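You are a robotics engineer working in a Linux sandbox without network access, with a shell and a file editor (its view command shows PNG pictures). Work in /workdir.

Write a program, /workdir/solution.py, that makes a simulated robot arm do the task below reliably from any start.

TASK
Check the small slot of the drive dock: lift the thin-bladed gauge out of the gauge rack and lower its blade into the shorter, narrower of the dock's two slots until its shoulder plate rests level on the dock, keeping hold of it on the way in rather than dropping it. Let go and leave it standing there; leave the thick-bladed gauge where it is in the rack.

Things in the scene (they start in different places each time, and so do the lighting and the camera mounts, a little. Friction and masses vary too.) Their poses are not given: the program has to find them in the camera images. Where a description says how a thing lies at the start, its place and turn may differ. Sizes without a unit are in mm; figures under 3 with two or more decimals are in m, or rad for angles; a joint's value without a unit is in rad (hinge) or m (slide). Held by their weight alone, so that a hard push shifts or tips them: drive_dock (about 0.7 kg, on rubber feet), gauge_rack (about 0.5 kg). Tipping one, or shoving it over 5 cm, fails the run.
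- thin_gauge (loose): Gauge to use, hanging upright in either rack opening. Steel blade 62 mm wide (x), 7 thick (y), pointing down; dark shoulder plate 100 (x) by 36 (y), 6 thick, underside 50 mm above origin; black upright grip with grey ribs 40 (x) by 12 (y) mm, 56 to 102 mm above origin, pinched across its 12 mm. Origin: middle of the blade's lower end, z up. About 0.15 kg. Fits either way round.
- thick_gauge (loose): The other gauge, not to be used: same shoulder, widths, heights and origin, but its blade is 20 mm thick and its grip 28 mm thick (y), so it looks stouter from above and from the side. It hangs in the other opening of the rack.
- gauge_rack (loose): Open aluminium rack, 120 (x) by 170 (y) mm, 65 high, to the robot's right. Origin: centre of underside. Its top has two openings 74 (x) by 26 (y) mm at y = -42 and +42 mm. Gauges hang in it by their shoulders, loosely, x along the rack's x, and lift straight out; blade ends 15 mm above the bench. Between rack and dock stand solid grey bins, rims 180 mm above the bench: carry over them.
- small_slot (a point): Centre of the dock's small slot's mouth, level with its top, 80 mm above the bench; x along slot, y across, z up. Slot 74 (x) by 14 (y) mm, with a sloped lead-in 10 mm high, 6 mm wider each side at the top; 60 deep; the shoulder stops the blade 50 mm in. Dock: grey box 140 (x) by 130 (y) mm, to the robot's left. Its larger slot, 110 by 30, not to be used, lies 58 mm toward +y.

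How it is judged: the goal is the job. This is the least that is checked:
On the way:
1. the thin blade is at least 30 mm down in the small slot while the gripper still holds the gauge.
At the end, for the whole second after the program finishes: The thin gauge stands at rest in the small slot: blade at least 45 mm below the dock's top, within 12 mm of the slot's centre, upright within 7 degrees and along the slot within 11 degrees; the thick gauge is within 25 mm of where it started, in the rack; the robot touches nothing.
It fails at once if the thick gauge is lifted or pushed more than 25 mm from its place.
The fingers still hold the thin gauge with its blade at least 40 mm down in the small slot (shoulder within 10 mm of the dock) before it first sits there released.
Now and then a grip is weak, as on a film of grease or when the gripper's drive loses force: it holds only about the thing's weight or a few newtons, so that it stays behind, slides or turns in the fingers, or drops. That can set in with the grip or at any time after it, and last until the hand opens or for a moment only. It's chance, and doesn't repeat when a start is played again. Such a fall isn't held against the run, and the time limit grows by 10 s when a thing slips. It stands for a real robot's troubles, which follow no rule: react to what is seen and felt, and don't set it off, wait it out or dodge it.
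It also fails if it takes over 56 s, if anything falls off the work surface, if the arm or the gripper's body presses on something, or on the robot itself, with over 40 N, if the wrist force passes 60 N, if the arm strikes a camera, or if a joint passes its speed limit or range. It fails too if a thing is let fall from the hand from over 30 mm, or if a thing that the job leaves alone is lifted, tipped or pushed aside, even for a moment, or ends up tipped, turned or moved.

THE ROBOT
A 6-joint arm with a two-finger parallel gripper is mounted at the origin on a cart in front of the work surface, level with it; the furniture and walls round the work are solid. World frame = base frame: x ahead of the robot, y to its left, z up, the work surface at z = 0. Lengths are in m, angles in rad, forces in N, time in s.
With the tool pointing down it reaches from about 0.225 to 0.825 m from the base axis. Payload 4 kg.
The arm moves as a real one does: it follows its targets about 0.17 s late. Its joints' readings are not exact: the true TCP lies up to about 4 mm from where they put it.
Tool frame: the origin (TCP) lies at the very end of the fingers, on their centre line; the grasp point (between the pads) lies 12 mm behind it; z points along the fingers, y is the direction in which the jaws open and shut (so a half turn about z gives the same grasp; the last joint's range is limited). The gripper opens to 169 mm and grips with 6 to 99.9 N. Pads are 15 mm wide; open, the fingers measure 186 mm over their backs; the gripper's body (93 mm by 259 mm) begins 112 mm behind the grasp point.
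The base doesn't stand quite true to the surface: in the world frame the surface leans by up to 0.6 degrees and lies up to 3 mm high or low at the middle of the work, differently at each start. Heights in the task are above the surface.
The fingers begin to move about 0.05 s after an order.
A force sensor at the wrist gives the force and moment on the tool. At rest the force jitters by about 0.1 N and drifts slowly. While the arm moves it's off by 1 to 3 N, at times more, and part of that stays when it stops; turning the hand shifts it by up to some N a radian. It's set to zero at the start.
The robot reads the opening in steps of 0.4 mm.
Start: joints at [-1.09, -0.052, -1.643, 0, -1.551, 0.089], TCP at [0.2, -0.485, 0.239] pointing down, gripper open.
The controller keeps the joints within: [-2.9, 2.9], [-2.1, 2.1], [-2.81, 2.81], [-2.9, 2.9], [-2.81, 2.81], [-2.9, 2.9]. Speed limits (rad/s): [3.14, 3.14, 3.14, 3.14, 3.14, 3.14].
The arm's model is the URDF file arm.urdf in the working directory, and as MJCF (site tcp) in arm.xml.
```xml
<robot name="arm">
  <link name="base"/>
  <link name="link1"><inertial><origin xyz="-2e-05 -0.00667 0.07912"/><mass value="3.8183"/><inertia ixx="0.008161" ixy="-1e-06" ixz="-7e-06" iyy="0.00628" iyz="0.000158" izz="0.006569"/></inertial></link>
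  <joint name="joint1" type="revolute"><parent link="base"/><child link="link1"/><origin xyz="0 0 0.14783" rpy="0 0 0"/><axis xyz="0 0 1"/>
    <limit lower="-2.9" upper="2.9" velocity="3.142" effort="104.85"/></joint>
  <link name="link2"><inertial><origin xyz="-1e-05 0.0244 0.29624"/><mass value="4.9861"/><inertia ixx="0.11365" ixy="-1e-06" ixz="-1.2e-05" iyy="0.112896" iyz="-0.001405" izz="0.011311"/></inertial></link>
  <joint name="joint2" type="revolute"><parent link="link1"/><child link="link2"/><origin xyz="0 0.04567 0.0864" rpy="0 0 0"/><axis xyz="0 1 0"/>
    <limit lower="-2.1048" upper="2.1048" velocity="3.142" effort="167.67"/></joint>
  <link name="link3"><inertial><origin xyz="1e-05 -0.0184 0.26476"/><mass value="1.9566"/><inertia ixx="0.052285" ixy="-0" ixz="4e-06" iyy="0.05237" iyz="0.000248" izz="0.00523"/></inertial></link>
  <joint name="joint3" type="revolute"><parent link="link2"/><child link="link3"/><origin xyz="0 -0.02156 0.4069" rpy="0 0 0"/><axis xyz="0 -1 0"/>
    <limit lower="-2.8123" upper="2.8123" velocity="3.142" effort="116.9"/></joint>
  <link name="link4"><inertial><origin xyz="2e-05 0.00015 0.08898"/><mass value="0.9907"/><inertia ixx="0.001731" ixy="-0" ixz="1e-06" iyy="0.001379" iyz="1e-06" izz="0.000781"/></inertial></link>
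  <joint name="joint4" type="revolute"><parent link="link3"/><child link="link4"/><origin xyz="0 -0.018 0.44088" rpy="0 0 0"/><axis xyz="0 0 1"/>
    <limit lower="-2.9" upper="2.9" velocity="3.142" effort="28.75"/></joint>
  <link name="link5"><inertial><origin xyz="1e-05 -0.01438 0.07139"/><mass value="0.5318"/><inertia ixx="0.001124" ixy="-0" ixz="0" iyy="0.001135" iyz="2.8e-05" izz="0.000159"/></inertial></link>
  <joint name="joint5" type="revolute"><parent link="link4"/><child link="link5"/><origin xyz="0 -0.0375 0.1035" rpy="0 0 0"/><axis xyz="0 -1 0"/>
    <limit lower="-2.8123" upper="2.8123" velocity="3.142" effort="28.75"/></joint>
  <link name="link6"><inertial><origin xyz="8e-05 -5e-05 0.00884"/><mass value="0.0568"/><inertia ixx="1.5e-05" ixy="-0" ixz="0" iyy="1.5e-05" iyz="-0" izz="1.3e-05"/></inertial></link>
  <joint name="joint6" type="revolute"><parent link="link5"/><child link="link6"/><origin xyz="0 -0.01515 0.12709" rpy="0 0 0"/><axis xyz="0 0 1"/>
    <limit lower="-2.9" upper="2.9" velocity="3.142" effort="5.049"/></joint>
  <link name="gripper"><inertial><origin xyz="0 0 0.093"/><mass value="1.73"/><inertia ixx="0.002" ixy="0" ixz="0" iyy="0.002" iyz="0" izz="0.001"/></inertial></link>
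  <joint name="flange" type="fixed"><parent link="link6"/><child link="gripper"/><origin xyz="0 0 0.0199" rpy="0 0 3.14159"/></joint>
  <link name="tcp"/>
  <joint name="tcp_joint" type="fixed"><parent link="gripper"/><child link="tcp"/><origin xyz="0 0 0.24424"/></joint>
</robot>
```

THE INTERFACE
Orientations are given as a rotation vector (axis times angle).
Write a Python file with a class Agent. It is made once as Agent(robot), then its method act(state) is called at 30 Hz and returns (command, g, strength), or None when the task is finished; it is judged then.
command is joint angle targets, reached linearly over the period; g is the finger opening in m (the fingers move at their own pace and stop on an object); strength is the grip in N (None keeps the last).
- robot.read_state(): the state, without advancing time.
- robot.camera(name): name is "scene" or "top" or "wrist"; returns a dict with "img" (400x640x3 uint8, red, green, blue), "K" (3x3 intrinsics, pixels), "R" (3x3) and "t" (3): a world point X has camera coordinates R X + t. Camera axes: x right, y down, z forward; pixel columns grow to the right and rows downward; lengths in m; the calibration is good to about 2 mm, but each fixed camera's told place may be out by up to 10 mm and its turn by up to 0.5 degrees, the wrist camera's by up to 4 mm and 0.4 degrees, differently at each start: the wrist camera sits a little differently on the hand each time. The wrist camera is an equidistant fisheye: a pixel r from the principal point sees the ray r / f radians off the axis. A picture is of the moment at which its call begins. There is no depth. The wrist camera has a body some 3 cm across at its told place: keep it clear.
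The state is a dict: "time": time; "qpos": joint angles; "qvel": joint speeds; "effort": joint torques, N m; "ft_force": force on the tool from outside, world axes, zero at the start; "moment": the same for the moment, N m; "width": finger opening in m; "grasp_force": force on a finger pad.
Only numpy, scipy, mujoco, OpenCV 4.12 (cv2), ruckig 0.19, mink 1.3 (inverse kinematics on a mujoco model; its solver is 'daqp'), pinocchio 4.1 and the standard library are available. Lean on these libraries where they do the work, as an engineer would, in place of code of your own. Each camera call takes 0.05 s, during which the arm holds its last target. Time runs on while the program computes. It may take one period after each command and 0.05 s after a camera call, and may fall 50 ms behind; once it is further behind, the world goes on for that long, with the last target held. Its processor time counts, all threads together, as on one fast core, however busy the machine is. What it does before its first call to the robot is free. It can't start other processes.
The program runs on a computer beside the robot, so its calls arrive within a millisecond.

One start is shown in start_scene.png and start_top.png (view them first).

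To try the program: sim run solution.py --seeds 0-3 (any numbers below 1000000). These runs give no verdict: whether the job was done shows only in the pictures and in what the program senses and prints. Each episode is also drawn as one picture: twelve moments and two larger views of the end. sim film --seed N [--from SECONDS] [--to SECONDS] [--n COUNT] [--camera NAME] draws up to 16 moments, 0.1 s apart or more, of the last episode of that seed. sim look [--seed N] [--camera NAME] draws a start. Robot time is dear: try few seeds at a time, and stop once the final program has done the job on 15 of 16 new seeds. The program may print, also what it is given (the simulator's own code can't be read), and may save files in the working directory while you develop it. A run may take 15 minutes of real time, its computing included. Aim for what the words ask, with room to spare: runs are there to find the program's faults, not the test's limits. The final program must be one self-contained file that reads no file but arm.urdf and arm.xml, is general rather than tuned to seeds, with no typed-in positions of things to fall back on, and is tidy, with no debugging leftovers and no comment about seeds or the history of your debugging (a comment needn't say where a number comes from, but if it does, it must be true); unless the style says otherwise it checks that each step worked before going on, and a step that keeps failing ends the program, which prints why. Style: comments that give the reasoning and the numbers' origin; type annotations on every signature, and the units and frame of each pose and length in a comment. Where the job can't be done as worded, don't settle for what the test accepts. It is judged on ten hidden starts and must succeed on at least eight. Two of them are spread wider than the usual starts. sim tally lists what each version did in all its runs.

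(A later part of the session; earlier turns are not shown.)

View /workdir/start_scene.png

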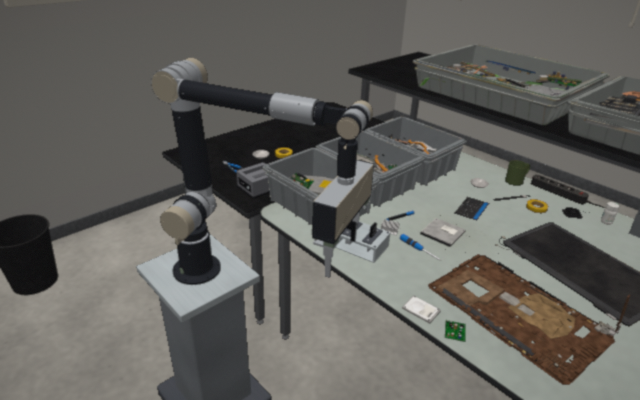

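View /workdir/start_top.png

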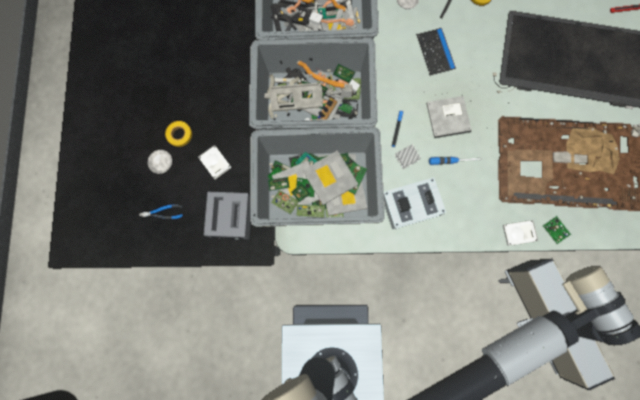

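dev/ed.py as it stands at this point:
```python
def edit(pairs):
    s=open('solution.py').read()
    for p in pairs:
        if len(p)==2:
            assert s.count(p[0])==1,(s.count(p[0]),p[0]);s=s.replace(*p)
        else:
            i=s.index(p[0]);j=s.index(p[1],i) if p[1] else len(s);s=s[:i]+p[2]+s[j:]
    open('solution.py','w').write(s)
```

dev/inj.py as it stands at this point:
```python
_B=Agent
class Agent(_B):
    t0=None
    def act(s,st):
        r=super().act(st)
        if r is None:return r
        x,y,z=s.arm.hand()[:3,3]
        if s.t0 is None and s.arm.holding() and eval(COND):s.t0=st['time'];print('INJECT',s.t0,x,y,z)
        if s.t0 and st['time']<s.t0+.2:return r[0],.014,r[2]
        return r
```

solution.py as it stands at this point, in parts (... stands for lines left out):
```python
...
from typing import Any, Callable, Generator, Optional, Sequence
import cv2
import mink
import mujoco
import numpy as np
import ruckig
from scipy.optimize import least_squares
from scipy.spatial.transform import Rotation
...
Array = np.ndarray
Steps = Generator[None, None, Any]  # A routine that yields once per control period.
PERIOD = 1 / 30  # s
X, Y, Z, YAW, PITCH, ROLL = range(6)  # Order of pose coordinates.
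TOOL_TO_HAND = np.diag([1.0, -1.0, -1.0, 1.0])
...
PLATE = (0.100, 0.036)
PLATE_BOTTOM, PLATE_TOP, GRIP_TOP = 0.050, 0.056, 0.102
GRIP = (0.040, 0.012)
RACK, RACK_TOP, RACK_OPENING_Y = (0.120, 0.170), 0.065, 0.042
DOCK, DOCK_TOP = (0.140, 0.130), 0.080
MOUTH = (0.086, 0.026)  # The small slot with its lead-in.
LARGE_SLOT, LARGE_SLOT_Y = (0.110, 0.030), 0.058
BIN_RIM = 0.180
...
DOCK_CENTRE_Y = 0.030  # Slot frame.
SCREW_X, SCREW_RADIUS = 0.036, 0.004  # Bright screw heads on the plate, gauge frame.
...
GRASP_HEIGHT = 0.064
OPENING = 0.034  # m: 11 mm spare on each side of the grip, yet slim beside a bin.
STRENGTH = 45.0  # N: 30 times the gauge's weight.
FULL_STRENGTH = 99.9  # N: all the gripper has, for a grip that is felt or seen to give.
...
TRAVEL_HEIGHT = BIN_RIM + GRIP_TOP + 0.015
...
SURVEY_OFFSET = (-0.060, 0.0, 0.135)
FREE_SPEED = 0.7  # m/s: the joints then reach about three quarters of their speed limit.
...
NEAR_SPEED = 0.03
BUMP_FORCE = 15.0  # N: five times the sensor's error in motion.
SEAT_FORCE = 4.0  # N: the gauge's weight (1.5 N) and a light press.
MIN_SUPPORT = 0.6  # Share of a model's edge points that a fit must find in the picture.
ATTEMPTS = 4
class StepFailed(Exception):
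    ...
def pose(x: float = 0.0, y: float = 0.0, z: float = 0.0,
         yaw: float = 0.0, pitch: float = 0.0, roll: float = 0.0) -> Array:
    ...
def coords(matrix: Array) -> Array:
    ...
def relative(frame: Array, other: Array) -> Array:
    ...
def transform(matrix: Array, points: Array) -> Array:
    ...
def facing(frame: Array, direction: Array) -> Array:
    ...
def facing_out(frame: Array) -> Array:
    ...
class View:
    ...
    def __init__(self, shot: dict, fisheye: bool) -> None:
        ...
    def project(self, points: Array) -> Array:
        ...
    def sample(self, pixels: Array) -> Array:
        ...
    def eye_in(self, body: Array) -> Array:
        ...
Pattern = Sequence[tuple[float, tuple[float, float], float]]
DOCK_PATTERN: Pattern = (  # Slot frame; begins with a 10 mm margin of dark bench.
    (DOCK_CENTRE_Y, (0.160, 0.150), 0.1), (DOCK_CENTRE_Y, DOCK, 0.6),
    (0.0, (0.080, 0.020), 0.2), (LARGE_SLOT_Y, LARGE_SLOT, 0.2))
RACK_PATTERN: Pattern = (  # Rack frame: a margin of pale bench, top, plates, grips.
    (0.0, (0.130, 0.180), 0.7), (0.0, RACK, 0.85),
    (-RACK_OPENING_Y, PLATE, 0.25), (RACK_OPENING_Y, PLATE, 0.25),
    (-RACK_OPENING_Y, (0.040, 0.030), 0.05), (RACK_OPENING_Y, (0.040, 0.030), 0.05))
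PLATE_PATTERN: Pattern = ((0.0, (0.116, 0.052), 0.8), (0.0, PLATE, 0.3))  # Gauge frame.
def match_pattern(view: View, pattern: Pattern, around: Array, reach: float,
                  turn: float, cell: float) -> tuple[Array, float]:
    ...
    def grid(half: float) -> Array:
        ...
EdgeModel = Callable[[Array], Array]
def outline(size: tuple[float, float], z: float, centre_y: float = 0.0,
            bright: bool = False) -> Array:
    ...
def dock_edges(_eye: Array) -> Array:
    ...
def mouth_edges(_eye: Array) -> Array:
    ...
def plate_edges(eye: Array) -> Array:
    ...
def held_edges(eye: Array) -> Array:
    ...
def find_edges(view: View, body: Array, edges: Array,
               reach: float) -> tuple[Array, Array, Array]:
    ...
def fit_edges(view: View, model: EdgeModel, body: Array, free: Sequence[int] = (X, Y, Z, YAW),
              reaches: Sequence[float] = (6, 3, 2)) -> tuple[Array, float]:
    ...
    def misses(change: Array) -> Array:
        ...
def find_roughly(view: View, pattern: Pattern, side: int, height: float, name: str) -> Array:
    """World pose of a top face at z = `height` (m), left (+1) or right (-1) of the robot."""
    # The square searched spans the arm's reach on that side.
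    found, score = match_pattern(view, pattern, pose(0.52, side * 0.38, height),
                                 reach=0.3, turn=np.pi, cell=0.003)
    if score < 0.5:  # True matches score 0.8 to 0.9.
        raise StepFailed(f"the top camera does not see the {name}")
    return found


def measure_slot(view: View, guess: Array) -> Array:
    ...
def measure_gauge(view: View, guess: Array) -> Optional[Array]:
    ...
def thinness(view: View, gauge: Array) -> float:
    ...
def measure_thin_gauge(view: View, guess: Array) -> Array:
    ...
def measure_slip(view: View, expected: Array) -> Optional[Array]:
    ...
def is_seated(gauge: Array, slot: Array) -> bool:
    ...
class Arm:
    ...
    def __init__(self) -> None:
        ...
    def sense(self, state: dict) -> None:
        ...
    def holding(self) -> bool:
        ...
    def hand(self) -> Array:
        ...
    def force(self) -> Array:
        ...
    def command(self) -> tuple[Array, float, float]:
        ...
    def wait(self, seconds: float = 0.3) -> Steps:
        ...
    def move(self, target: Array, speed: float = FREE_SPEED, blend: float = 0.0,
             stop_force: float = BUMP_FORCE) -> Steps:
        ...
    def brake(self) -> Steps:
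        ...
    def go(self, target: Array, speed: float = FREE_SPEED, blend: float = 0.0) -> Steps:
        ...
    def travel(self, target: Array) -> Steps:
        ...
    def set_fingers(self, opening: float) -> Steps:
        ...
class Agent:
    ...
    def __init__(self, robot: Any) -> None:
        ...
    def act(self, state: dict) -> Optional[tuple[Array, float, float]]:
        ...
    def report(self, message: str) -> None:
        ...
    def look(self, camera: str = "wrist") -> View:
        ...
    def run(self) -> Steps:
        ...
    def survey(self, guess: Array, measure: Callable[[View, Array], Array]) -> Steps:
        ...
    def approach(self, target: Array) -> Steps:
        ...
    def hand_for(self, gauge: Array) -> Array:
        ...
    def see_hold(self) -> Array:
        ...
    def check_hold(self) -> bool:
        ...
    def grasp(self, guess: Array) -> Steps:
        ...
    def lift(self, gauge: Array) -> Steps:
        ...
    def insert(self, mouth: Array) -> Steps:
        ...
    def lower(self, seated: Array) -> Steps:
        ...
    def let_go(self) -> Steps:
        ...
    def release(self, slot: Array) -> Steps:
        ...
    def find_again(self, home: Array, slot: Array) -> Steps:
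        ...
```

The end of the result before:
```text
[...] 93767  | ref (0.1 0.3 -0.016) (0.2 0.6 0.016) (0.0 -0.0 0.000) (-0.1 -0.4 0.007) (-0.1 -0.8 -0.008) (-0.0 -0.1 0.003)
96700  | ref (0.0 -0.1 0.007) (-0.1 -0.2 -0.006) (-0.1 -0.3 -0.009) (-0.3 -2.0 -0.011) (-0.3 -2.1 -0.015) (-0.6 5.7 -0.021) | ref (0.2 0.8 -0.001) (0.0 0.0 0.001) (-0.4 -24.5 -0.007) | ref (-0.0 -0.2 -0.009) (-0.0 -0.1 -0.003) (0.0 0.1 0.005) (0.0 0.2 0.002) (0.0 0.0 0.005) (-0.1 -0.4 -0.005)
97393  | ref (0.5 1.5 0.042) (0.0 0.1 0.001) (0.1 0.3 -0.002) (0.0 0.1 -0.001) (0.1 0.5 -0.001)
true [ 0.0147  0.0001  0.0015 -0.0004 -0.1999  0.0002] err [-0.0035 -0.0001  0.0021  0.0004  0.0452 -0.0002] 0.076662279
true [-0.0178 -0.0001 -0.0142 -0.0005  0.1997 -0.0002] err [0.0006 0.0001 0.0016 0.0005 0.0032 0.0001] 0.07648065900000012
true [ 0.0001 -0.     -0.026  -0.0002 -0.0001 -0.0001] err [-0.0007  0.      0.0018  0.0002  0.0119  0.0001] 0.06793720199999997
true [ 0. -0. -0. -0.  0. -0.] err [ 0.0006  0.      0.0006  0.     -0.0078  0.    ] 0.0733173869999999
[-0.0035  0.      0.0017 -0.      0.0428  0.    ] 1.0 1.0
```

```bash
cd /workdir; python3 -c "
import pickle,cv2,numpy as np
np.set_printoptions(precision=4,suppress=True,linewidth=170,threshold=99999)
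L,S=pickle.load(open('dev/r_52176.pk','rb'));print(S[(S[:,0]>11.7)&(S[:,0]<15.2)][::3][:,[0,1,2,3,4,7,8,9]])
cv2.imwrite('pics/m.png',cv2.resize(np.vstack([np.hstack([L[1]['img'][:320],L[7]['img'][:320]]),np.hstack([L[9]['img'][:320],L[4]['img'][:320]])]),None,fx=1.5,fy=1.5)[...,::-1])"
```

View /workdir/pics/m.png

```text
[[11.725   0.4498 -0.2174  0.1007  0.0751 -0.5547 -0.1354 -1.1731]
 [11.925   0.4499 -0.2175  0.101   0.0751 -0.4708 -0.2151 -1.3536]
 [12.025   0.4498 -0.2174  0.1019  0.0751 -0.2733 -0.1332 -2.0897]
 [12.125   0.4496 -0.2174  0.1068  0.0751 -0.1553 -0.3068 -2.4614]
 [12.225   0.4497 -0.2174  0.1186  0.0751 -0.4301 -0.9784 -2.4892]
 [12.325   0.4502 -0.2176  0.1362  0.0751 -0.7798 -0.2059 -2.0017]
 [12.425   0.4503 -0.2176  0.1576  0.0751 -0.6768 -0.6004 -1.8021]
 [12.525   0.4504 -0.2177  0.1842  0.0751 -0.1109 -0.6614 -2.4855]
 [12.625   0.4508 -0.2178  0.215   0.0751 -0.1965  0.1083 -1.2765]
 [12.725   0.4511 -0.2179  0.2446  0.0751 -0.3819  0.3684  0.4955]
 [12.825   0.451  -0.2179  0.2685  0.0751  0.1219  0.5179  1.1049]
 [12.925   0.4506 -0.217   0.285   0.0763 -0.7715 -0.9356  0.8984]
 [13.025   0.451  -0.2112  0.2929  0.0773 -0.7202 -2.2645 -0.3596]
 [13.125   0.4518 -0.1948  0.2974  0.0792 -0.0568 -2.6948 -0.334 ]
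 [13.225   0.4522 -0.1646  0.2988  0.0816  0.9467 -3.558  -0.8035]
 [13.325   0.4528 -0.1198  0.2993  0.0843 -1.5561 -2.1892 -1.1713]
 [13.425   0.4538 -0.0621  0.2996  0.0877 -2.2437  0.0378 -1.7752]
 [13.525   0.4537  0.0033  0.2998  0.0917  0.0357  0.4937  0.029 ]
 [13.625   0.4517  0.0711  0.2987  0.0972 -0.946   0.4484 -2.027 ]
 [13.725   0.45    0.1363  0.2986  0.1063 -1.8944  2.2144 -0.7646]
 [13.825   0.4492  0.192   0.2986  0.1112 -1.3174  1.8341  0.1158]
 [13.925   0.4474  0.2345  0.2984  0.1138  0.4633  2.3858 -0.3743]
 [14.025   0.446   0.2627  0.2979  0.1154 -1.0386  1.9678 -0.8972]
 [14.125   0.4454  0.2774  0.2945  0.1153 -0.26    1.0277 -0.1765]
 [14.225   0.4466  0.2834  0.2869  0.1134 -0.4251  0.8507  1.1056]
 [14.325   0.4469  0.2846  0.2699  0.112  -0.9134  0.2341 -0.1978]
 [14.425   0.4464  0.2843  0.2469  0.1116 -1.0686 -0.4401 -1.1026]
 [14.525   0.4459  0.2839  0.2228  0.1116 -0.7392 -0.376  -1.9173]
 [14.625   0.4456  0.2837  0.2029  0.1116 -0.3841 -0.0795 -1.439 ]
 [14.725   0.4455  0.2837  0.1897  0.1117 -0.5239 -0.7099 -2.4992]
 [14.825   0.4456  0.2838  0.1834  0.1122 -0.7542 -0.5214 -1.8518]
 [14.925   0.4458  0.284   0.1813  0.1126 -0.7972 -0.1635 -1.5819]
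 [15.025   0.4459  0.2841  0.1806  0.1128 -0.6157 -0.297  -1.1392]
 [15.175   0.4459  0.284   0.1801  0.113  -0.6402 -0.2509 -1.1612]]
```

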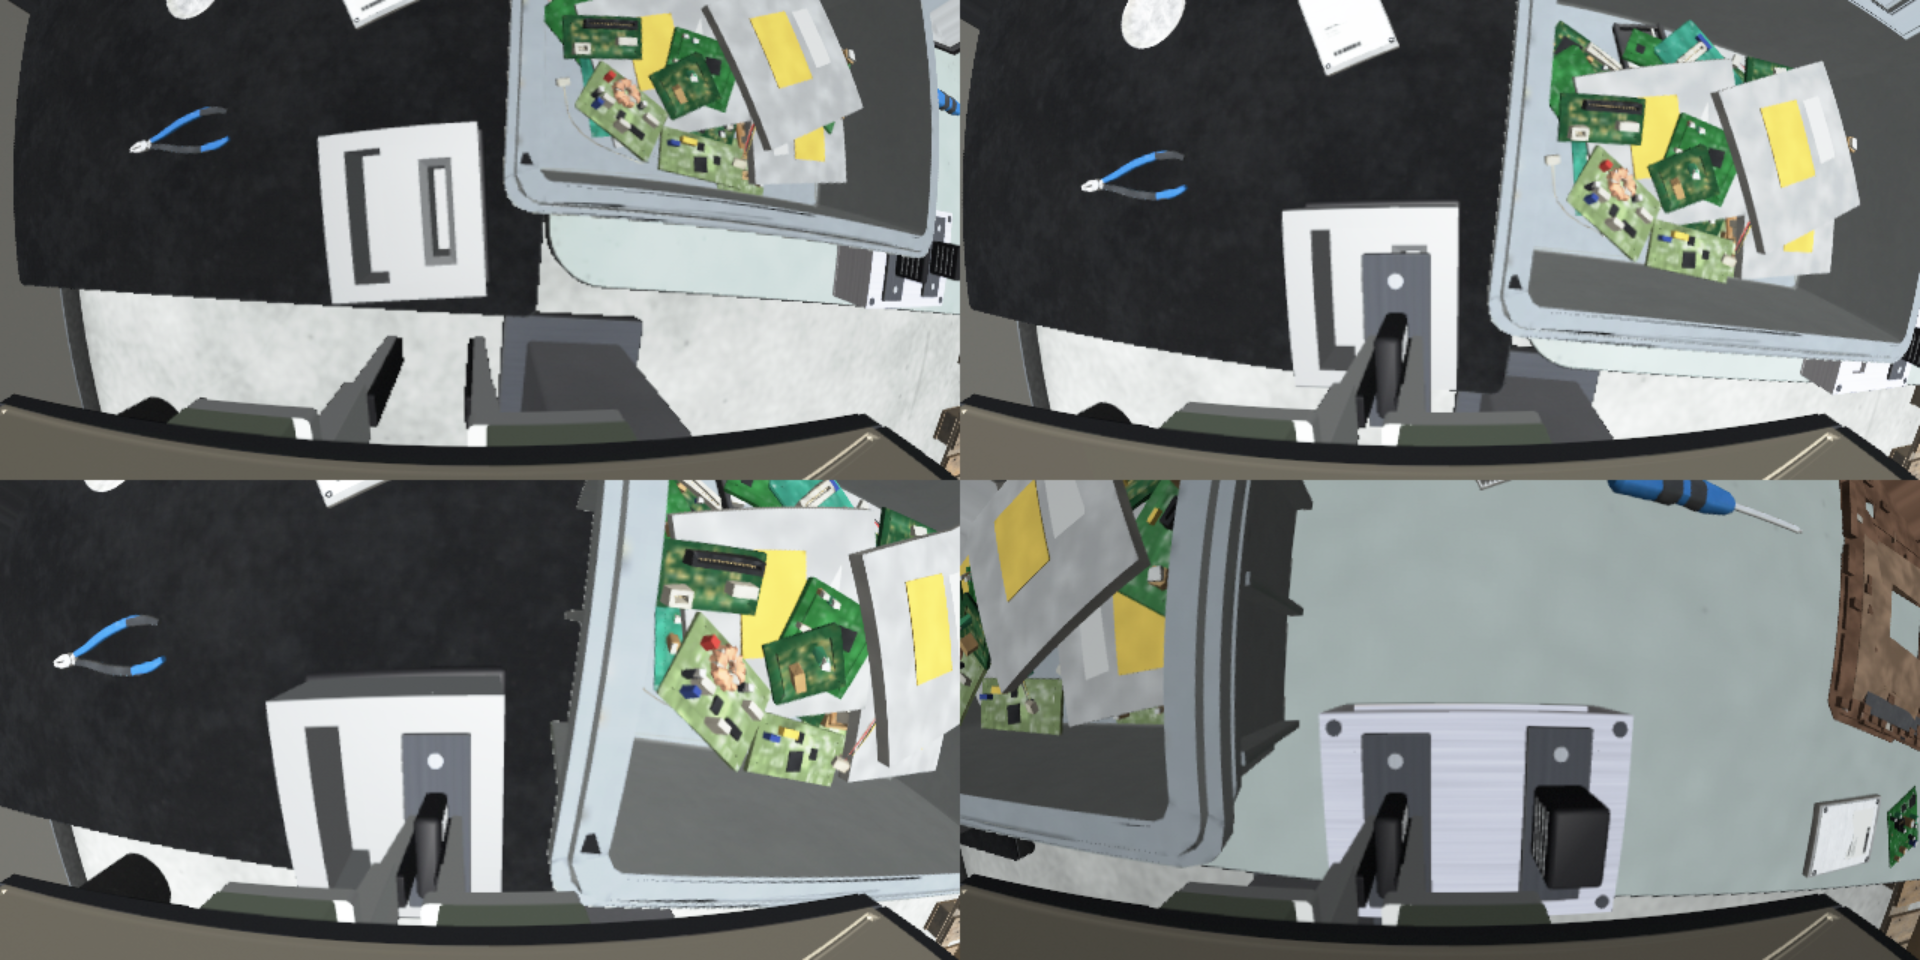

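```bash
cd /workdir; sed -n '25,68p;/^def measure_slot/,$p' solution.py; awk 'length>100' solution.py
```

```text

Array = np.ndarray
Steps = Generator[None, None, Any]  # A routine that yields once per control period.

PERIOD = 1 / 30  # s
X, Y, Z, YAW, PITCH, ROLL = range(6)  # Order of pose coordinates.
TOOL_TO_HAND = np.diag([1.0, -1.0, -1.0, 1.0])

# Sizes from the task, m; pairs are (x, y). Gauge heights are above the blade's end.
PLATE = (0.100, 0.036)
PLATE_BOTTOM, PLATE_TOP, GRIP_TOP = 0.050, 0.056, 0.102
GRIP = (0.040, 0.012)
RACK, RACK_TOP, RACK_OPENING_Y = (0.120, 0.170), 0.065, 0.042
DOCK, DOCK_TOP = (0.140, 0.130), 0.080
MOUTH = (0.086, 0.026)  # The small slot with its lead-in.
LARGE_SLOT, LARGE_SLOT_Y = (0.110, 0.030), 0.058
BIN_RIM = 0.180
# Sizes measured in wrist pictures, m.
DOCK_CENTRE_Y = 0.030  # Slot frame.
SCREW_X, SCREW_RADIUS = 0.036, 0.004  # Bright screw heads on the plate, gauge frame.

# TCP height in the gauge frame, m. So deep a grasp leaves 38 mm of grip to slide on,
# yet the fingertips clear the plate by 8 mm and the gripper's body the bins by 23 mm.
GRASP_HEIGHT = 0.064
OPENING = 0.034  # m: 11 mm spare on each side of the grip, yet slim beside a bin.
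STRENGTH = 45.0  # N: 30 times the gauge's weight.
FULL_STRENGTH = 99.9  # N: all the gripper has, for a grip that is felt or seen to give.
# World z of the TCP over the bins, m: even a gauge that has slid to the very
# fingertips clears the rims by 15 mm.
TRAVEL_HEIGHT = BIN_RIM + GRIP_TOP + 0.015
# Hand position for measuring, m, from the middle of a thing's top: the camera is then
# nearly overhead, and the fingers are out of the way and above the bins' rims.
SURVEY_OFFSET = (-0.060, 0.0, 0.135)
FREE_SPEED = 0.7  # m/s: the joints then reach about three quarters of their speed limit.
# m/s near things. A contact was measured at 5 N/mm, so with the arm's 0.17 s lag an
# unexpected one adds about 25 N.
NEAR_SPEED = 0.03
BUMP_FORCE = 15.0  # N: five times the sensor's error in motion.
SEAT_FORCE = 4.0  # N: the gauge's weight (1.5 N) and a light press.
MIN_SUPPORT = 0.6  # Share of a model's edge points that a fit must find in the picture.
ATTEMPTS = 4


class StepFailed(Exception):
def measure_slot(view: View, guess: Array) -> Array:
    """World pose of the small slot, from a guess good to 40 mm either way round."""
    rough, _ = match_pattern(view, DOCK_PATTERN[:2], guess, reach=0.04, turn=0.2, cell=0.002)
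    dock, support = fit_edges(view, dock_edges, rough, reaches=(10, 5, 2))
    # The outline is the same after a half turn; only the right way has the small mouth.
    ways = (dock, dock @ pose(y=2 * DOCK_CENTRE_Y, yaw=np.pi))
    mouths = [fit_edges(view, mouth_edges, way, (X, Y), (2,))[1] for way in ways]
    if support < MIN_SUPPORT or max(mouths) < 0.45:  # Slopes facing the light may not show.
        raise StepFailed("the wrist camera cannot make out the small slot")
    # The camera's error cancels only if the hand inserts the same way round as it looked.
    return facing(ways[int(np.argmax(mouths))], facing_out(guess)[:, X])


def measure_gauge(view: View, guess: Array) -> Optional[Array]:
    """World pose of an upright gauge within 15 mm of a guessed one, if one is there."""
    rough, _ = match_pattern(view, PLATE_PATTERN, guess @ pose(z=PLATE_TOP),
                             reach=0.015, turn=0.3, cell=0.001)
    gauge, support = fit_edges(view, plate_edges, rough @ pose(z=-PLATE_TOP))
    # An empty slot looks like a plate from farther off, so the height must be right too.
    return gauge if support >= MIN_SUPPORT and abs(gauge[Z, 3] - guess[Z, 3]) < 0.02 else None


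def thinness(view: View, gauge: Array) -> float:
    """Brightness just past the plate's far edge: behind the grip over that at the ends.

    Seen from 42 mm or more aside, a thick grip (gauge at this world pose) juts at least
    3 mm past that edge and hides the bright rack, giving under 0.5. A thin one gives 1.
    """
    y = -np.sign(view.eye_in(gauge)[Y]) * (PLATE[Y] / 2 + 0.0025)
    points = np.array([[(x, y, PLATE_TOP) for x in places] for places in
                       ((-0.012, -0.004, 0.004, 0.012), (-0.04, -0.035, 0.035, 0.04))])
    middle, ends = view.sample(view.project(transform(gauge, points))).mean(1)
    return float(middle / ends)


def measure_thin_gauge(view: View, guess: Array) -> Array:
    """World pose of the thin gauge, from a guess (good to 40 mm) of the rack top's."""
    rack, _ = match_pattern(view, RACK_PATTERN, guess, reach=0.04, turn=0.2, cell=0.002)
    gauges = [measure_gauge(view, rack @ pose(y=y, z=-PLATE_BOTTOM))
              for y in (-RACK_OPENING_Y, RACK_OPENING_Y)]
    if any(gauge is None for gauge in gauges):
        raise StepFailed("the wrist camera does not see two gauges in the rack")
    near, far = sorted(gauges, key=lambda gauge: abs(view.eye_in(gauge)[Y]))
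    ratio = thinness(view, far)
    if 0.6 < ratio < 0.8:
        raise StepFailed("the two gauges cannot be told apart")
    return far if ratio >= 0.8 else near


def measure_slip(view: View, expected: Array) -> Optional[Array]:
    """World pose of the held gauge, given the one it would have if it had not slipped.

    Flat pads leave it free in x, z and pitch only, so all of those can be tried.
    """
    # Turning about the screw keeps what is in view in place, so the steps can be coarse.
    pivot = pose(x=SCREW_X, z=PLATE_TOP)
    shifts = np.array([(x, 0, z) for x in np.arange(-0.018, 0.019, 0.0015)
                       for z in np.arange(-0.048, 0.017, 0.004)])
    pitches = np.arange(-0.4, 0.41, 0.04)
    turns = np.array([pivot @ pose(pitch=pitch) @ np.linalg.inv(pivot) for pitch in pitches])
    trials = np.repeat(turns[:, None], len(shifts), 1)
    trials[..., :3, 3] += shifts
    trials = expected @ trials.reshape(-1, 4, 4)
    edges = held_edges(view.eye_in(expected))
    bright, dark = (view.sample(view.project(transform(trials, edges[:, :3] + d * edges[:, 3:])))
                    for d in (0.001, -0.001))
    # Contrast is capped so that the faint edges on the grip count as much as the others.
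    scores = np.clip((bright - dark) / (bright + dark + 0.01), -0.15, 0.15).mean(1)
    # In flat light the grip's top edge is lost; ties then go to the smaller turn.
    scores -= 0.02 * np.repeat(abs(pitches), len(shifts))
    (kept, kept_support), (moved, support) = (
        fit_edges(view, held_edges, start, (X, Z, PITCH), (3, 2))
        for start in (expected, trials[scores.argmax()]))
    if max(support, kept_support) < MIN_SUPPORT:
        return None
    return moved if support > kept_support + 0.1 else kept  # A big slip needs clear evidence.


def is_seated(gauge: Array, slot: Array) -> bool:
    """Whether the shoulder rests level on the dock over the slot (world poses).

    The bounds are the blade's play in the slot plus 3 to 4 mm for measuring.
    """
    error = coords(relative(slot, gauge @ pose(z=PLATE_BOTTOM)))
    return bool(np.all(abs(error) < (0.009, 0.007, 0.004, 0.15, 0.07, 0.07)))


# ---------------------------------------------------------------- motion


class Arm:
    """Jerk-limited motion of the hand, and the command that goes with it."""

    def __init__(self) -> None:
        model = mujoco.MjModel.from_xml_path("arm.xml")
        self.commanded, self.measured = mink.Configuration(model), mink.Configuration(model)
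        self.task = mink.FrameTask("tcp", "site", position_cost=1.0, orientation_cost=0.3)
        self.limits = [mink.ConfigurationLimit(model), mink.VelocityLimit(
            model, {f"joint{i}": 2.5 for i in range(1, 7)})]  # rad/s: 80 % of the limit.
        self.planner = ruckig.Ruckig(6, PERIOD)
        self.plan, self.planned = ruckig.InputParameter(6), ruckig.OutputParameter(6)
        self.plan.synchronization = ruckig.Synchronization.Phase  # Straight lines.
        self.state: dict = {}
        self.opening = OPENING  # Ordered finger opening, m.
        self.strength = STRENGTH  # Ordered grip, N.

    def sense(self, state: dict) -> None:
        """Take in the robot's state; the first one is where motion starts from."""
        previous, self.state = self.state, state
        self.measured.update(np.array(state["qpos"]))
        if not previous:
            self.commanded.update(self.measured.q)
            self.plan.current_position = coords(self.hand())
        elif self.holding() and state["grasp_force"] < 0.9 * previous["grasp_force"]:
            self.strength = FULL_STRENGTH  # A sound grip is steady to 1 %; this one is fading.

    def holding(self) -> bool:
        """Whether the fingers have shut on something as thick as the thin grip."""
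        return self.opening == 0 and abs(self.state["width"] - GRIP[Y]) < 0.003

    def hand(self) -> Array:
        """World pose of the hand by the joint readings."""
        return self.measured.get_transform_frame_to_world("tcp", "site").as_matrix() @ TOOL_TO_HAND

    def force(self) -> Array:
        """Force on the tool, N, world axes."""
        return np.array(self.state["ft_force"])

    def command(self) -> tuple[Array, float, float]:
        """Joint targets (rad) for the planned hand pose, opening (m) and grip (N)."""
        self.task.set_target(mink.SE3.from_matrix(pose(*self.plan.current_position) @ TOOL_TO_HAND))
        for _ in range(2):
            speeds = mink.solve_ik(self.commanded, [self.task], PERIOD / 2, "daqp",
                                   damping=1e-6, limits=self.limits)
            self.commanded.integrate_inplace(speeds, PERIOD / 2)
        return self.commanded.q, self.opening, self.strength

    def wait(self, seconds: float = 0.3) -> Steps:
        """Hold still; by default for the arm's 0.17 s lag and a little settling."""
        for _ in range(round(seconds / PERIOD)):
            yield

    def move(self, target: Array, speed: float = FREE_SPEED, blend: float = 0.0,
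             stop_force: float = BUMP_FORCE) -> Steps:
        """Move the hand to a world pose at up to `speed` (m/s); True if it met something.

        With `blend` (m) it returns that far from the target, still moving, so that the
        next move rounds the corner. It stops if the force changes by `stop_force` (N).
        """
        goal = coords(target)
        self.plan.target_position = goal
        # m, then rad. These accelerations add only a tenth to the weight on the grip.
        self.plan.max_velocity = [speed] * 3 + [1.2] * 3
        self.plan.max_acceleration = [1.5, 1.5, 0.8] + [3.0] * 3
        self.plan.max_jerk = [8.0] * 3 + [20.0] * 3
        start_force = self.force()
        while True:
            result = self.planner.update(self.plan, self.planned)
            self.planned.pass_to_input(self.plan)
            yield
            if np.linalg.norm(self.force() - start_force) > stop_force:
                # The target runs ahead of the arm: take it back, or the push would grow.
                self.plan.current_position = coords(self.hand())
                self.plan.current_velocity = self.plan.current_acceleration = [0.0] * 6
                yield from self.wait()
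                return True
            if self.opening == 0 and not self.holding():
                yield from self.brake()
                raise StepFailed("the gauge has left the fingers")
            left = np.linalg.norm(goal[:3] - self.plan.current_position[:3])
            if result != ruckig.Result.Working or left < blend:
                return False

    def brake(self) -> Steps:
        """Come to rest within the usual limits of acceleration."""
        self.plan.control_interface = ruckig.ControlInterface.Velocity
        result = ruckig.Result.Working
        while result == ruckig.Result.Working:
            result = self.planner.update(self.plan, self.planned)
            self.planned.pass_to_input(self.plan)
            yield
        self.plan.control_interface = ruckig.ControlInterface.Position

    def go(self, target: Array, speed: float = FREE_SPEED, blend: float = 0.0) -> Steps:
        """As move(), along a way that should be free."""
        if (yield from self.move(target, speed, blend)):
            raise StepFailed("the hand met something on its way")

    def travel(self, target: Array) -> Steps:
        """Go up, over the bins and down to a world pose of the hand, and settle."""
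        for end in (pose(*self.plan.current_position), target.copy()):
            end[Z, 3] = max(end[Z, 3], TRAVEL_HEIGHT)
            yield from self.go(end, blend=0.02)
        yield from self.go(target)
        yield from self.wait()

    def set_fingers(self, opening: float) -> Steps:
        """Order an opening (m); the fingers take about 0.25 s for the 22 mm used here."""
        self.opening, self.strength = opening, STRENGTH
        yield from self.wait(0.45)


# ---------------------------------------------------------------- the job


class Agent:
    """Runs the job as one routine, a control period at a time."""

    def __init__(self, robot: Any) -> None:
        self.robot = robot
        self.arm = Arm()
        self.hold = pose(z=-GRASP_HEIGHT)  # Pose of the gauge, hand frame.
        self.seen = self.hold  # The same as measure_slip() saw it, bias included.
        self.job = self.run()

    def act(self, state: dict) -> Optional[tuple[Array, float, float]]:
        """Joint targets (rad), finger opening (m) and grip (N), or None at the end."""
        self.arm.sense(state)
        try:
            next(self.job)
        except StopIteration:
            self.report("done: the thin gauge stands in the small slot")
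            return None
        except StepFailed as failure:
            self.report(f"giving up: {failure}")
            return None
        return self.arm.command()

    def report(self, message: str) -> None:
        """Print a message with the robot's time."""
        print(f"{self.arm.state['time']:5.1f} s  {message}")

    def look(self, camera: str = "wrist") -> View:
        """Take a picture."""
        return View(self.robot.camera(camera), fisheye=camera == "wrist")

    def run(self) -> Steps:
        """Measure the slot while the hand is empty, then bring the gauge to it."""
        top = self.look("top")
        dock = find_roughly(top, DOCK_PATTERN, 1, DOCK_TOP, "dock")
        rack = facing_out(find_roughly(top, RACK_PATTERN, -1, RACK_TOP, "rack"))
        slot = yield from self.survey(dock, measure_slot)
        home = yield from self.survey(rack, measure_thin_gauge)
        for attempt in range(1, ATTEMPTS + 1):
            try:
                if self.arm.holding():  # It would not go in, so the dock may have shifted.
                    yield from self.approach(self.hand_for(slot @ pose(z=0.045)))
                    slot = yield from self.survey(dock, measure_slot)
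                else:
                    gauge = home if attempt == 1 else (yield from self.find_again(home, slot))
                    yield from self.lift((yield from self.grasp(gauge)))
                yield from self.insert(slot)
                yield from self.release(slot)
                return
            except StepFailed as failure:
                if attempt == ATTEMPTS:
                    raise
                self.report(f"{failure}; trying again")

    def survey(self, guess: Array, measure: Callable[[View, Array], Array]) -> Steps:
        """Return what `measure` finds from above a world pose; other viewpoints if it fails."""
        viewpoint = facing_out(guess) @ pose(*SURVEY_OFFSET)
        yield from self.arm.travel(viewpoint)
        for other in (pose(x=-0.03, z=0.02), pose(x=0.02, y=0.02, z=0.06)):
            try:
                return measure(self.look(), guess)
            except StepFailed as failure:
                self.report(f"{failure}; looking again")
            yield from self.approach(viewpoint @ other)
        return measure(self.look(), guess)

    def approach(self, target: Array) -> Steps:
        """Bring the hand to rest at a world pose, over the bins if it is 0.11 m or more aside."""
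        if np.linalg.norm((target - self.arm.hand())[:2, 3]) < 0.11:
            yield from self.arm.go(target)
            yield from self.arm.wait()
        else:
            yield from self.arm.travel(target)

    def hand_for(self, gauge: Array) -> Array:
        """World pose of the hand that gives the held gauge this world pose."""
        return gauge @ np.linalg.inv(self.hold)

    def see_hold(self) -> Array:
        """Pose of the gauge in the hand frame, as the wrist camera sees it now."""
        if not self.arm.holding():
            raise StepFailed("the gauge is not in the fingers")
        hand = self.arm.hand()
        gauge = measure_slip(self.look(), hand @ self.hold)
        if gauge is None:
            raise StepFailed("the gauge cannot be made out in the fingers")
        return relative(hand, gauge)

    def check_hold(self) -> bool:
        """Allow for any slip in the fingers since the last time; True if there was one."""
        seen = self.see_hold()
        slip = relative(self.seen, seen)  # Gauge frame; the bias of the two fits cancels.
        pads = np.array([[0, 0, GRASP_HEIGHT]])
        distance, turn = np.linalg.norm(transform(slip, pads) - pads), coords(slip)[PITCH]
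        if distance < 0.003 and abs(turn) < 0.05:  # The fit scatters by up to 1.5 mm, 0.035 rad.
            return False
        self.report(f"the gauge slipped {1000 * distance:.0f} mm "
                    f"and turned {np.degrees(turn):.0f} degrees")
        self.hold, self.seen = self.hold @ slip, seen
        self.arm.strength = FULL_STRENGTH
        return True

    def grasp(self, guess: Array) -> Steps:
        """Pinch the grip of the gauge that stands near a world pose; return its world pose."""
        yield from self.approach(guess @ pose(z=GRIP_TOP + 0.03))
        gauge = measure_gauge(self.look(), guess)
        if gauge is None:
            raise StepFailed("the gauge is not under the hand")
        yield from self.arm.go(gauge @ pose(z=GRIP_TOP + 0.005), blend=0.003)
        yield from self.arm.go(gauge @ pose(z=GRASP_HEIGHT), speed=NEAR_SPEED)
        yield from self.arm.wait(0.2)
        yield from self.arm.set_fingers(0.0)
        # The fingers have centred the gauge, so any y seen here is the camera's own
        # error, the same as went into the slot's measured place.
        hand = self.arm.hand()
        gauge, _ = fit_edges(self.look(), held_edges, hand @ pose(z=-GRASP_HEIGHT),
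                             (X, Y), (9, 4, 2))
        self.hold = relative(hand, gauge)
        try:
            self.seen = self.see_hold()
        except StepFailed:
            yield from self.let_go()
            raise
        return gauge

    def lift(self, gauge: Array) -> Steps:
        """Draw the gauge out from a world pose, checking it while half the blade is still in."""
        yield from self.arm.go(self.hand_for(gauge @ pose(z=0.025)), speed=0.1)
        yield from self.arm.wait()
        try:
            if self.check_hold():
                raise StepFailed("the grip is too weak to carry the gauge")
        except StepFailed:
            yield from self.lower(gauge)
            yield from self.let_go()
            raise
        yield from self.arm.go(self.hand_for(gauge @ pose(z=0.1)), blend=0.04)

    def insert(self, mouth: Array) -> Steps:
        """Carry the gauge to a slot (world pose of its mouth) and lower it in."""
        # The first stop leaves room for the 38 mm that the gauge can slide on the way.
        for clearance in (0.045, 0.008):
            yield from self.approach(self.hand_for(mouth @ pose(z=clearance)))
            slipped = self.check_hold()
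        if slipped:
            yield from self.approach(self.hand_for(mouth @ pose(z=clearance)))
        yield from self.lower(mouth @ pose(z=-PLATE_BOTTOM))
        self.check_hold()
        gauge = self.arm.hand() @ self.hold
        if not is_seated(gauge, mouth):
            # Within 10 mm of home it is only askew in the fingers, which a new grasp mends.
            if relative(mouth, gauge)[Z, 3] < 0.010 - PLATE_BOTTOM:
                yield from self.let_go()
            raise StepFailed("the shoulder did not come to rest level")

    def lower(self, seated: Array) -> Steps:
        """Lower the gauge to about this world pose, until its shoulder is felt to bear."""
        touched = yield from self.arm.move(self.hand_for(seated @ pose(z=0.004)),
                                           speed=NEAR_SPEED, stop_force=1.5 * SEAT_FORCE)
        if not touched:
            # Going on 10 mm also seats a gauge that slides up in a weak grip: the
            # fingertips then come to bear on its plate.
            touched = yield from self.arm.move(self.hand_for(seated @ pose(z=-0.010)),
                                               speed=0.008, stop_force=SEAT_FORCE)
        if not touched:
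            yield from self.arm.wait()

    def let_go(self) -> Steps:
        """Open, and rise until the fingertips are 30 mm over the grip."""
        # Ease off first: fingertips that bear on the plate would drag it as they open.
        # 2 mm undoes the seating press, about 8 N at 5 N/mm.
        if self.arm.holding():
            yield from self.arm.move(pose(z=0.002) @ pose(*self.arm.plan.current_position))
            yield from self.arm.wait(0.1)
        yield from self.arm.set_fingers(OPENING)
        yield from self.approach(pose(z=GRIP_TOP - GRASP_HEIGHT + 0.03) @ self.arm.hand())

    def release(self, slot: Array) -> Steps:
        """Let go, and see that the gauge stays seated in the slot (world pose)."""
        yield from self.let_go()
        gauge = measure_gauge(self.look(), slot @ pose(z=-PLATE_BOTTOM))
        if gauge is None or not is_seated(gauge, slot):
            raise StepFailed("the gauge is not seen standing in the slot")

    def find_again(self, home: Array, slot: Array) -> Steps:
        """World pose of a gauge that is no longer in the hand.

        It is looked for in its place in the rack (`home`, its world pose there) or in
        the slot (world pose), whichever is nearer: the hand stops as soon as it is empty.
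        """
        place = min((home, slot @ pose(z=-PLATE_BOTTOM)),
                    key=lambda spot: np.linalg.norm((spot - self.arm.hand())[:2, 3]))
        yield from self.arm.set_fingers(OPENING)
        yield from self.approach(place @ pose(z=GRIP_TOP + 0.08))
        gauge = measure_gauge(self.look(), place)
        if gauge is None:
            raise StepFailed("the gauge has not come down upright in the rack or the slot")
        return gauge
```

```bash
cd /workdir; cat > dev/e6.py <<'E'
from ed import edit
edit([
('# 2 mm undoes the seating press, about 8 N at 5 N/mm.','# 1.5 mm undoes the seating press, about 7 N at 5 N/mm.'),('pose(z=0.002) @','pose(z=0.0015) @'),
("The square searched spans the arm's reach on that side.","The square searched, 0.6 m wide, spans most of the arm's reach on that side."),
('# True matches score 0.8 to 0.9.','# True matches were seen to score 0.75 to 0.92.'),
('''"""World pose of the small slot, from a guess good to 40 mm either way round."""''','''"""World pose of the small slot, from a guessed one that has the dock within 40 mm."""'''),
("The bounds are the blade's play in the slot plus 3 to 4 mm for measuring.","The bounds (m, rad; slot frame) are the blade's play plus a margin for measuring."),
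])
E
PYTHONPATH=dev python3 dev/e6.py
(cat solution.py; echo VERB=0; cat dev/log.py; cat <<'E'
_sl=measure_slot;_n=[]
def measure_slot(v,g):
    _n.append(1);r=_sl(v,g);print('slot',coords(r));return r@pose(y=.014*(len(_n)==1))
E
) > dev/runi.py; sim run dev/runi.py --seeds 16
(cat solution.py; echo "VERB=0;COND='y>0'"; cat dev/log.py; sed 's/s.t0+.2:return r\[0\],.014,r\[2\]/s.t0+.05:return r[0],.0125,r[2]/' dev/inj.py) > dev/runi.py; sim run dev/runi.py --seeds 17
```

```text
seed 16: ran (29.04 s, 1.61 s of it while the program computed)
  peaks (forces smoothed over 0.04 s; joint_speed as a share of its limit): {'wrist_N': 11.87, 'joint_speed': 0.62}
  printed:
    slot [ 0.6086  0.3623  0.0778 -0.1     0.      0.    ]
         thin 0.29
         slip [-0.0008  0.0019  0.018 ]
         slip [-0.0013  0.0023  0.0274]
         slip [-0.0012  0.002   0.0238]
         slip [-0.001   0.0018  0.0194]
         slip [-0.0008  0.0015  0.017 ]
     17.7 s  the shoulder did not come to rest level; trying again
    slot [ 0.6086  0.3623  0.0778 -0.0999  0.      0.    ]
         slip [-0.0009  0.0018  0.0178]
         slip [-0.0008  0.0017  0.0172]
         slip [-0.0009  0.0012  0.0172]
     27.5 s  done: the thin gauge stands in the small slot
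    dev/r_22605.pk
seed 16 drawn, picture: /workdir/pics/film_25_16.png
1 run
seed 17: ran (36.16 s, 1.71 s of it while the program computed)
  peaks (forces smoothed over 0.04 s; joint_speed as a share of its limit): {'wrist_N': 4.76, 'joint_speed': 0.68}
  printed:
         thin 0.2
         slip [-0.001   0.0018  0.0208]
         slip [-0.0009  0.0017  0.0209]
    INJECT 14.2083 0.5351124579630628 0.0002519839670947563 0.2996526471719359
         slip [-0.0011 -0.0157  0.0207]
     15.8 s  the gauge slipped 18 mm and turned -0 degrees
         slip [-0.001   0.0019  0.0185]
         slip [-0.0011  0.0025  0.0207]
     21.4 s  the gauge is not seen standing in the slot; trying again
         slip [-0.0013  0.0024  0.0278]
         slip [-0.0015  0.0025  0.0306]
         slip [-0.0014  0.0022  0.0275]
         slip [-0.0012  0.0024  0.027 ]
         slip [-0.0014  0.0025  0.0289]
     34.7 s  done: the thin gauge stands in the small slot
    dev/r_27275.pk
seed 17 drawn, picture: /workdir/pics/film_26_17.png
1 run
```

```bash
cd /workdir; cat > dev/t9.py <<'E'
import sys;sys.path.insert(0,'.')
from solution import *
import pickle,glob
np.set_printoptions(precision=4,suppress=True,linewidth=170)
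for f in sorted(glob.glob('dev/r_*')):
    L,S=pickle.load(open(f,'rb'));slot=measure_slot(View(L[1],True),L[1]['hand']@pose(.06,0,-.135))
    for c in [L[-1]]+[c for c in L if '27275' in f and 21<c['time']<24]:
        v=View(c,True);rough,s0=match_pattern(v,PLATE_PATTERN,slot@pose(z=.006),.015,.3,.001);g,s=fit_edges(v,plate_edges,rough@pose(z=-.056))
        print(f,round(c['time'],1),coords(relative(slot,g@pose(z=.05)))[:4],round(s,2))
E
python3 dev/t9.py
```

```text
dev/r_12884.pk 20.9 [ 0.0002  0.0005  0.0009 -0.0008] 0.92
dev/r_13230.pk 21.1 [ 0.0008 -0.0001  0.0025  0.0019] 0.9
dev/r_16181.pk 21.2 [-0.0007  0.0003  0.0006 -0.0039] 0.98
dev/r_20279.pk 26.5 [-0.0003  0.0001  0.0014 -0.0001] 0.77
dev/r_22605.pk 27.5 [-0.      0.0002  0.002  -0.003 ] 0.91
dev/r_25749.pk 22.1 [ 0.0001 -0.      0.0015  0.0002] 1.0
dev/r_27275.pk 34.7 [ 0.0008 -0.0002  0.0026  0.0007] 0.9
dev/r_27275.pk 21.4 [ 0.0012 -0.0009  0.0065  0.0008] 0.88
dev/r_27275.pk 22.8 [ 0.0007 -0.0008  0.0061 -0.0033] 0.88
dev/r_27275.pk 23.7 [ 0.0001 -0.0003  0.0016 -0.0036] 0.99
dev/r_49913.pk 22.0 [-0.0002 -0.0001 -0.0002  0.0012] 0.92
dev/r_52176.pk 20.4 [-0.0006  0.0001  0.0013 -0.0051] 1.0
dev/r_60458.pk 20.6 [ 0.0005 -0.0002  0.0015 -0.0028] 0.91
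dev/r_64359.pk 21.6 [-0.0008  0.0004  0.0004 -0.0005] 0.73
dev/r_6520.pk 19.6 [-0.0221  0.0073 -0.1386  0.0004] 0.87
dev/r_65830.pk 21.3 [ 0.0007  0.0002  0.0014 -0.0056] 0.91
dev/r_70595.pk 21.3 [ 0.0007  0.      0.0011 -0.0039] 0.91
dev/r_77007.pk 30.8 [ 0.0007 -0.0001  0.0015 -0.0022] 1.0
dev/r_83984.pk 30.3 [ 0.0001 -0.0004  0.0025 -0.0024] 1.0
dev/r_93767.pk 22.9 [-0.0002 -0.0004  0.001   0.0066] 0.92
dev/r_96700.pk 47.4 [ 0.0012 -0.0002  0.0009 -0.0024] 1.0
dev/r_97393.pk 22.8 [ 0.0005  0.0001  0.0019 -0.0044] 0.92
```

```bash
cd /workdir; cat > dev/e7.py <<'E'
from ed import edit
edit([
('''        gauge = measure_gauge(self.look(), slot @ pose(z=-PLATE_BOTTOM))
''','''        # After a slide the hand is higher, and from there heights read several mm out.
        seated = slot @ pose(z=-PLATE_BOTTOM)
        yield from self.approach(seated @ pose(z=HOVER_HEIGHT))
        gauge = measure_gauge(self.look(), seated)
'''),
('pose(z=GRIP_TOP + 0.03)','pose(z=HOVER_HEIGHT)'),('GRIP_TOP - GRASP_HEIGHT + 0.03','HOVER_HEIGHT - GRASP_HEIGHT'),
('fingertips are 30 mm over the grip','fingertips are clear of the grip'),
('GRASP_HEIGHT = 0.064\n','GRASP_HEIGHT = 0.064\nHOVER_HEIGHT = GRIP_TOP + 0.030  # TCP height in the gauge frame for a close look, m.\n'),
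('(0.009, 0.007, 0.004,','(0.009, 0.007, 0.005,'),
])
E
PYTHONPATH=dev python3 dev/e7.py; sim run solution.py --seeds 2000-2003; sim run solution.py --seeds 2004-2007
```

```text
seed 2000: ran (23.62 s, 1.38 s of it while the program computed)
  peaks (forces smoothed over 0.04 s; joint_speed as a share of its limit): {'wrist_N': 5.3, 'joint_speed': 0.65}
  printed:
     22.3 s  done: the thin gauge stands in the small slot
seed 2001: ran (23.48 s, 1.1 s of it while the program computed)
  peaks (forces smoothed over 0.04 s; joint_speed as a share of its limit): {'wrist_N': 4.12, 'joint_speed': 0.69}
  printed:
     22.1 s  done: the thin gauge stands in the small slot
seed 2002: ran (23.05 s, 1.23 s of it while the program computed)
  peaks (forces smoothed over 0.04 s; joint_speed as a share of its limit): {'wrist_N': 5.3, 'joint_speed': 0.74}
  printed:
     21.7 s  done: the thin gauge stands in the small slot
seed 2003: ran (23.75 s, 1.37 s of it while the program computed)
  peaks (forces smoothed over 0.04 s; joint_speed as a share of its limit): {'wrist_N': 4.77, 'joint_speed': 0.67}
  printed:
     22.4 s  done: the thin gauge stands in the small slot
seed 2000 drawn, picture: /workdir/pics/film_30_2000.png
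seed 2001 drawn, picture: /workdir/pics/film_30_2001.png
seed 2002 drawn, picture: /workdir/pics/film_30_2002.png
seed 2003 drawn, picture: /workdir/pics/film_30_2003.png
4 run
seed 2004: ran (23.39 s, 1.38 s of it while the program computed)
  peaks (forces smoothed over 0.04 s; joint_speed as a share of its limit): {'wrist_N': 3.99, 'joint_speed': 0.62}
  printed:
     22.0 s  done: the thin gauge stands in the small slot
seed 2005: ran (23.43 s, 1.25 s of it while the program computed)
  peaks (forces smoothed over 0.04 s; joint_speed as a share of its limit): {'wrist_N': 4.03, 'joint_speed': 0.62}
  printed:
     22.1 s  done: the thin gauge stands in the small slot
seed 2006: ran (23.27 s, 1.32 s of it while the program computed)
  peaks (forces smoothed over 0.04 s; joint_speed as a share of its limit): {'wrist_N': 5.23, 'joint_speed': 0.62}
  printed:
     21.9 s  done: the thin gauge stands in the small slot
seed 2007: ran (23.22 s, 1.14 s of it while the program computed)
  peaks (forces smoothed over 0.04 s; joint_speed as a share of its limit): {'wrist_N': 4.74, 'joint_speed': 0.64}
  printed:
     21.9 s  done: the thin gauge stands in the small slot
seed 2004 drawn, picture: /workdir/pics/film_34_2004.png
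seed 2005 drawn, picture: /workdir/pics/film_34_2005.png
seed 2006 drawn, picture: /workdir/pics/film_34_2006.png
seed 2007 drawn, picture: /workdir/pics/film_34_2007.png
4 run
```

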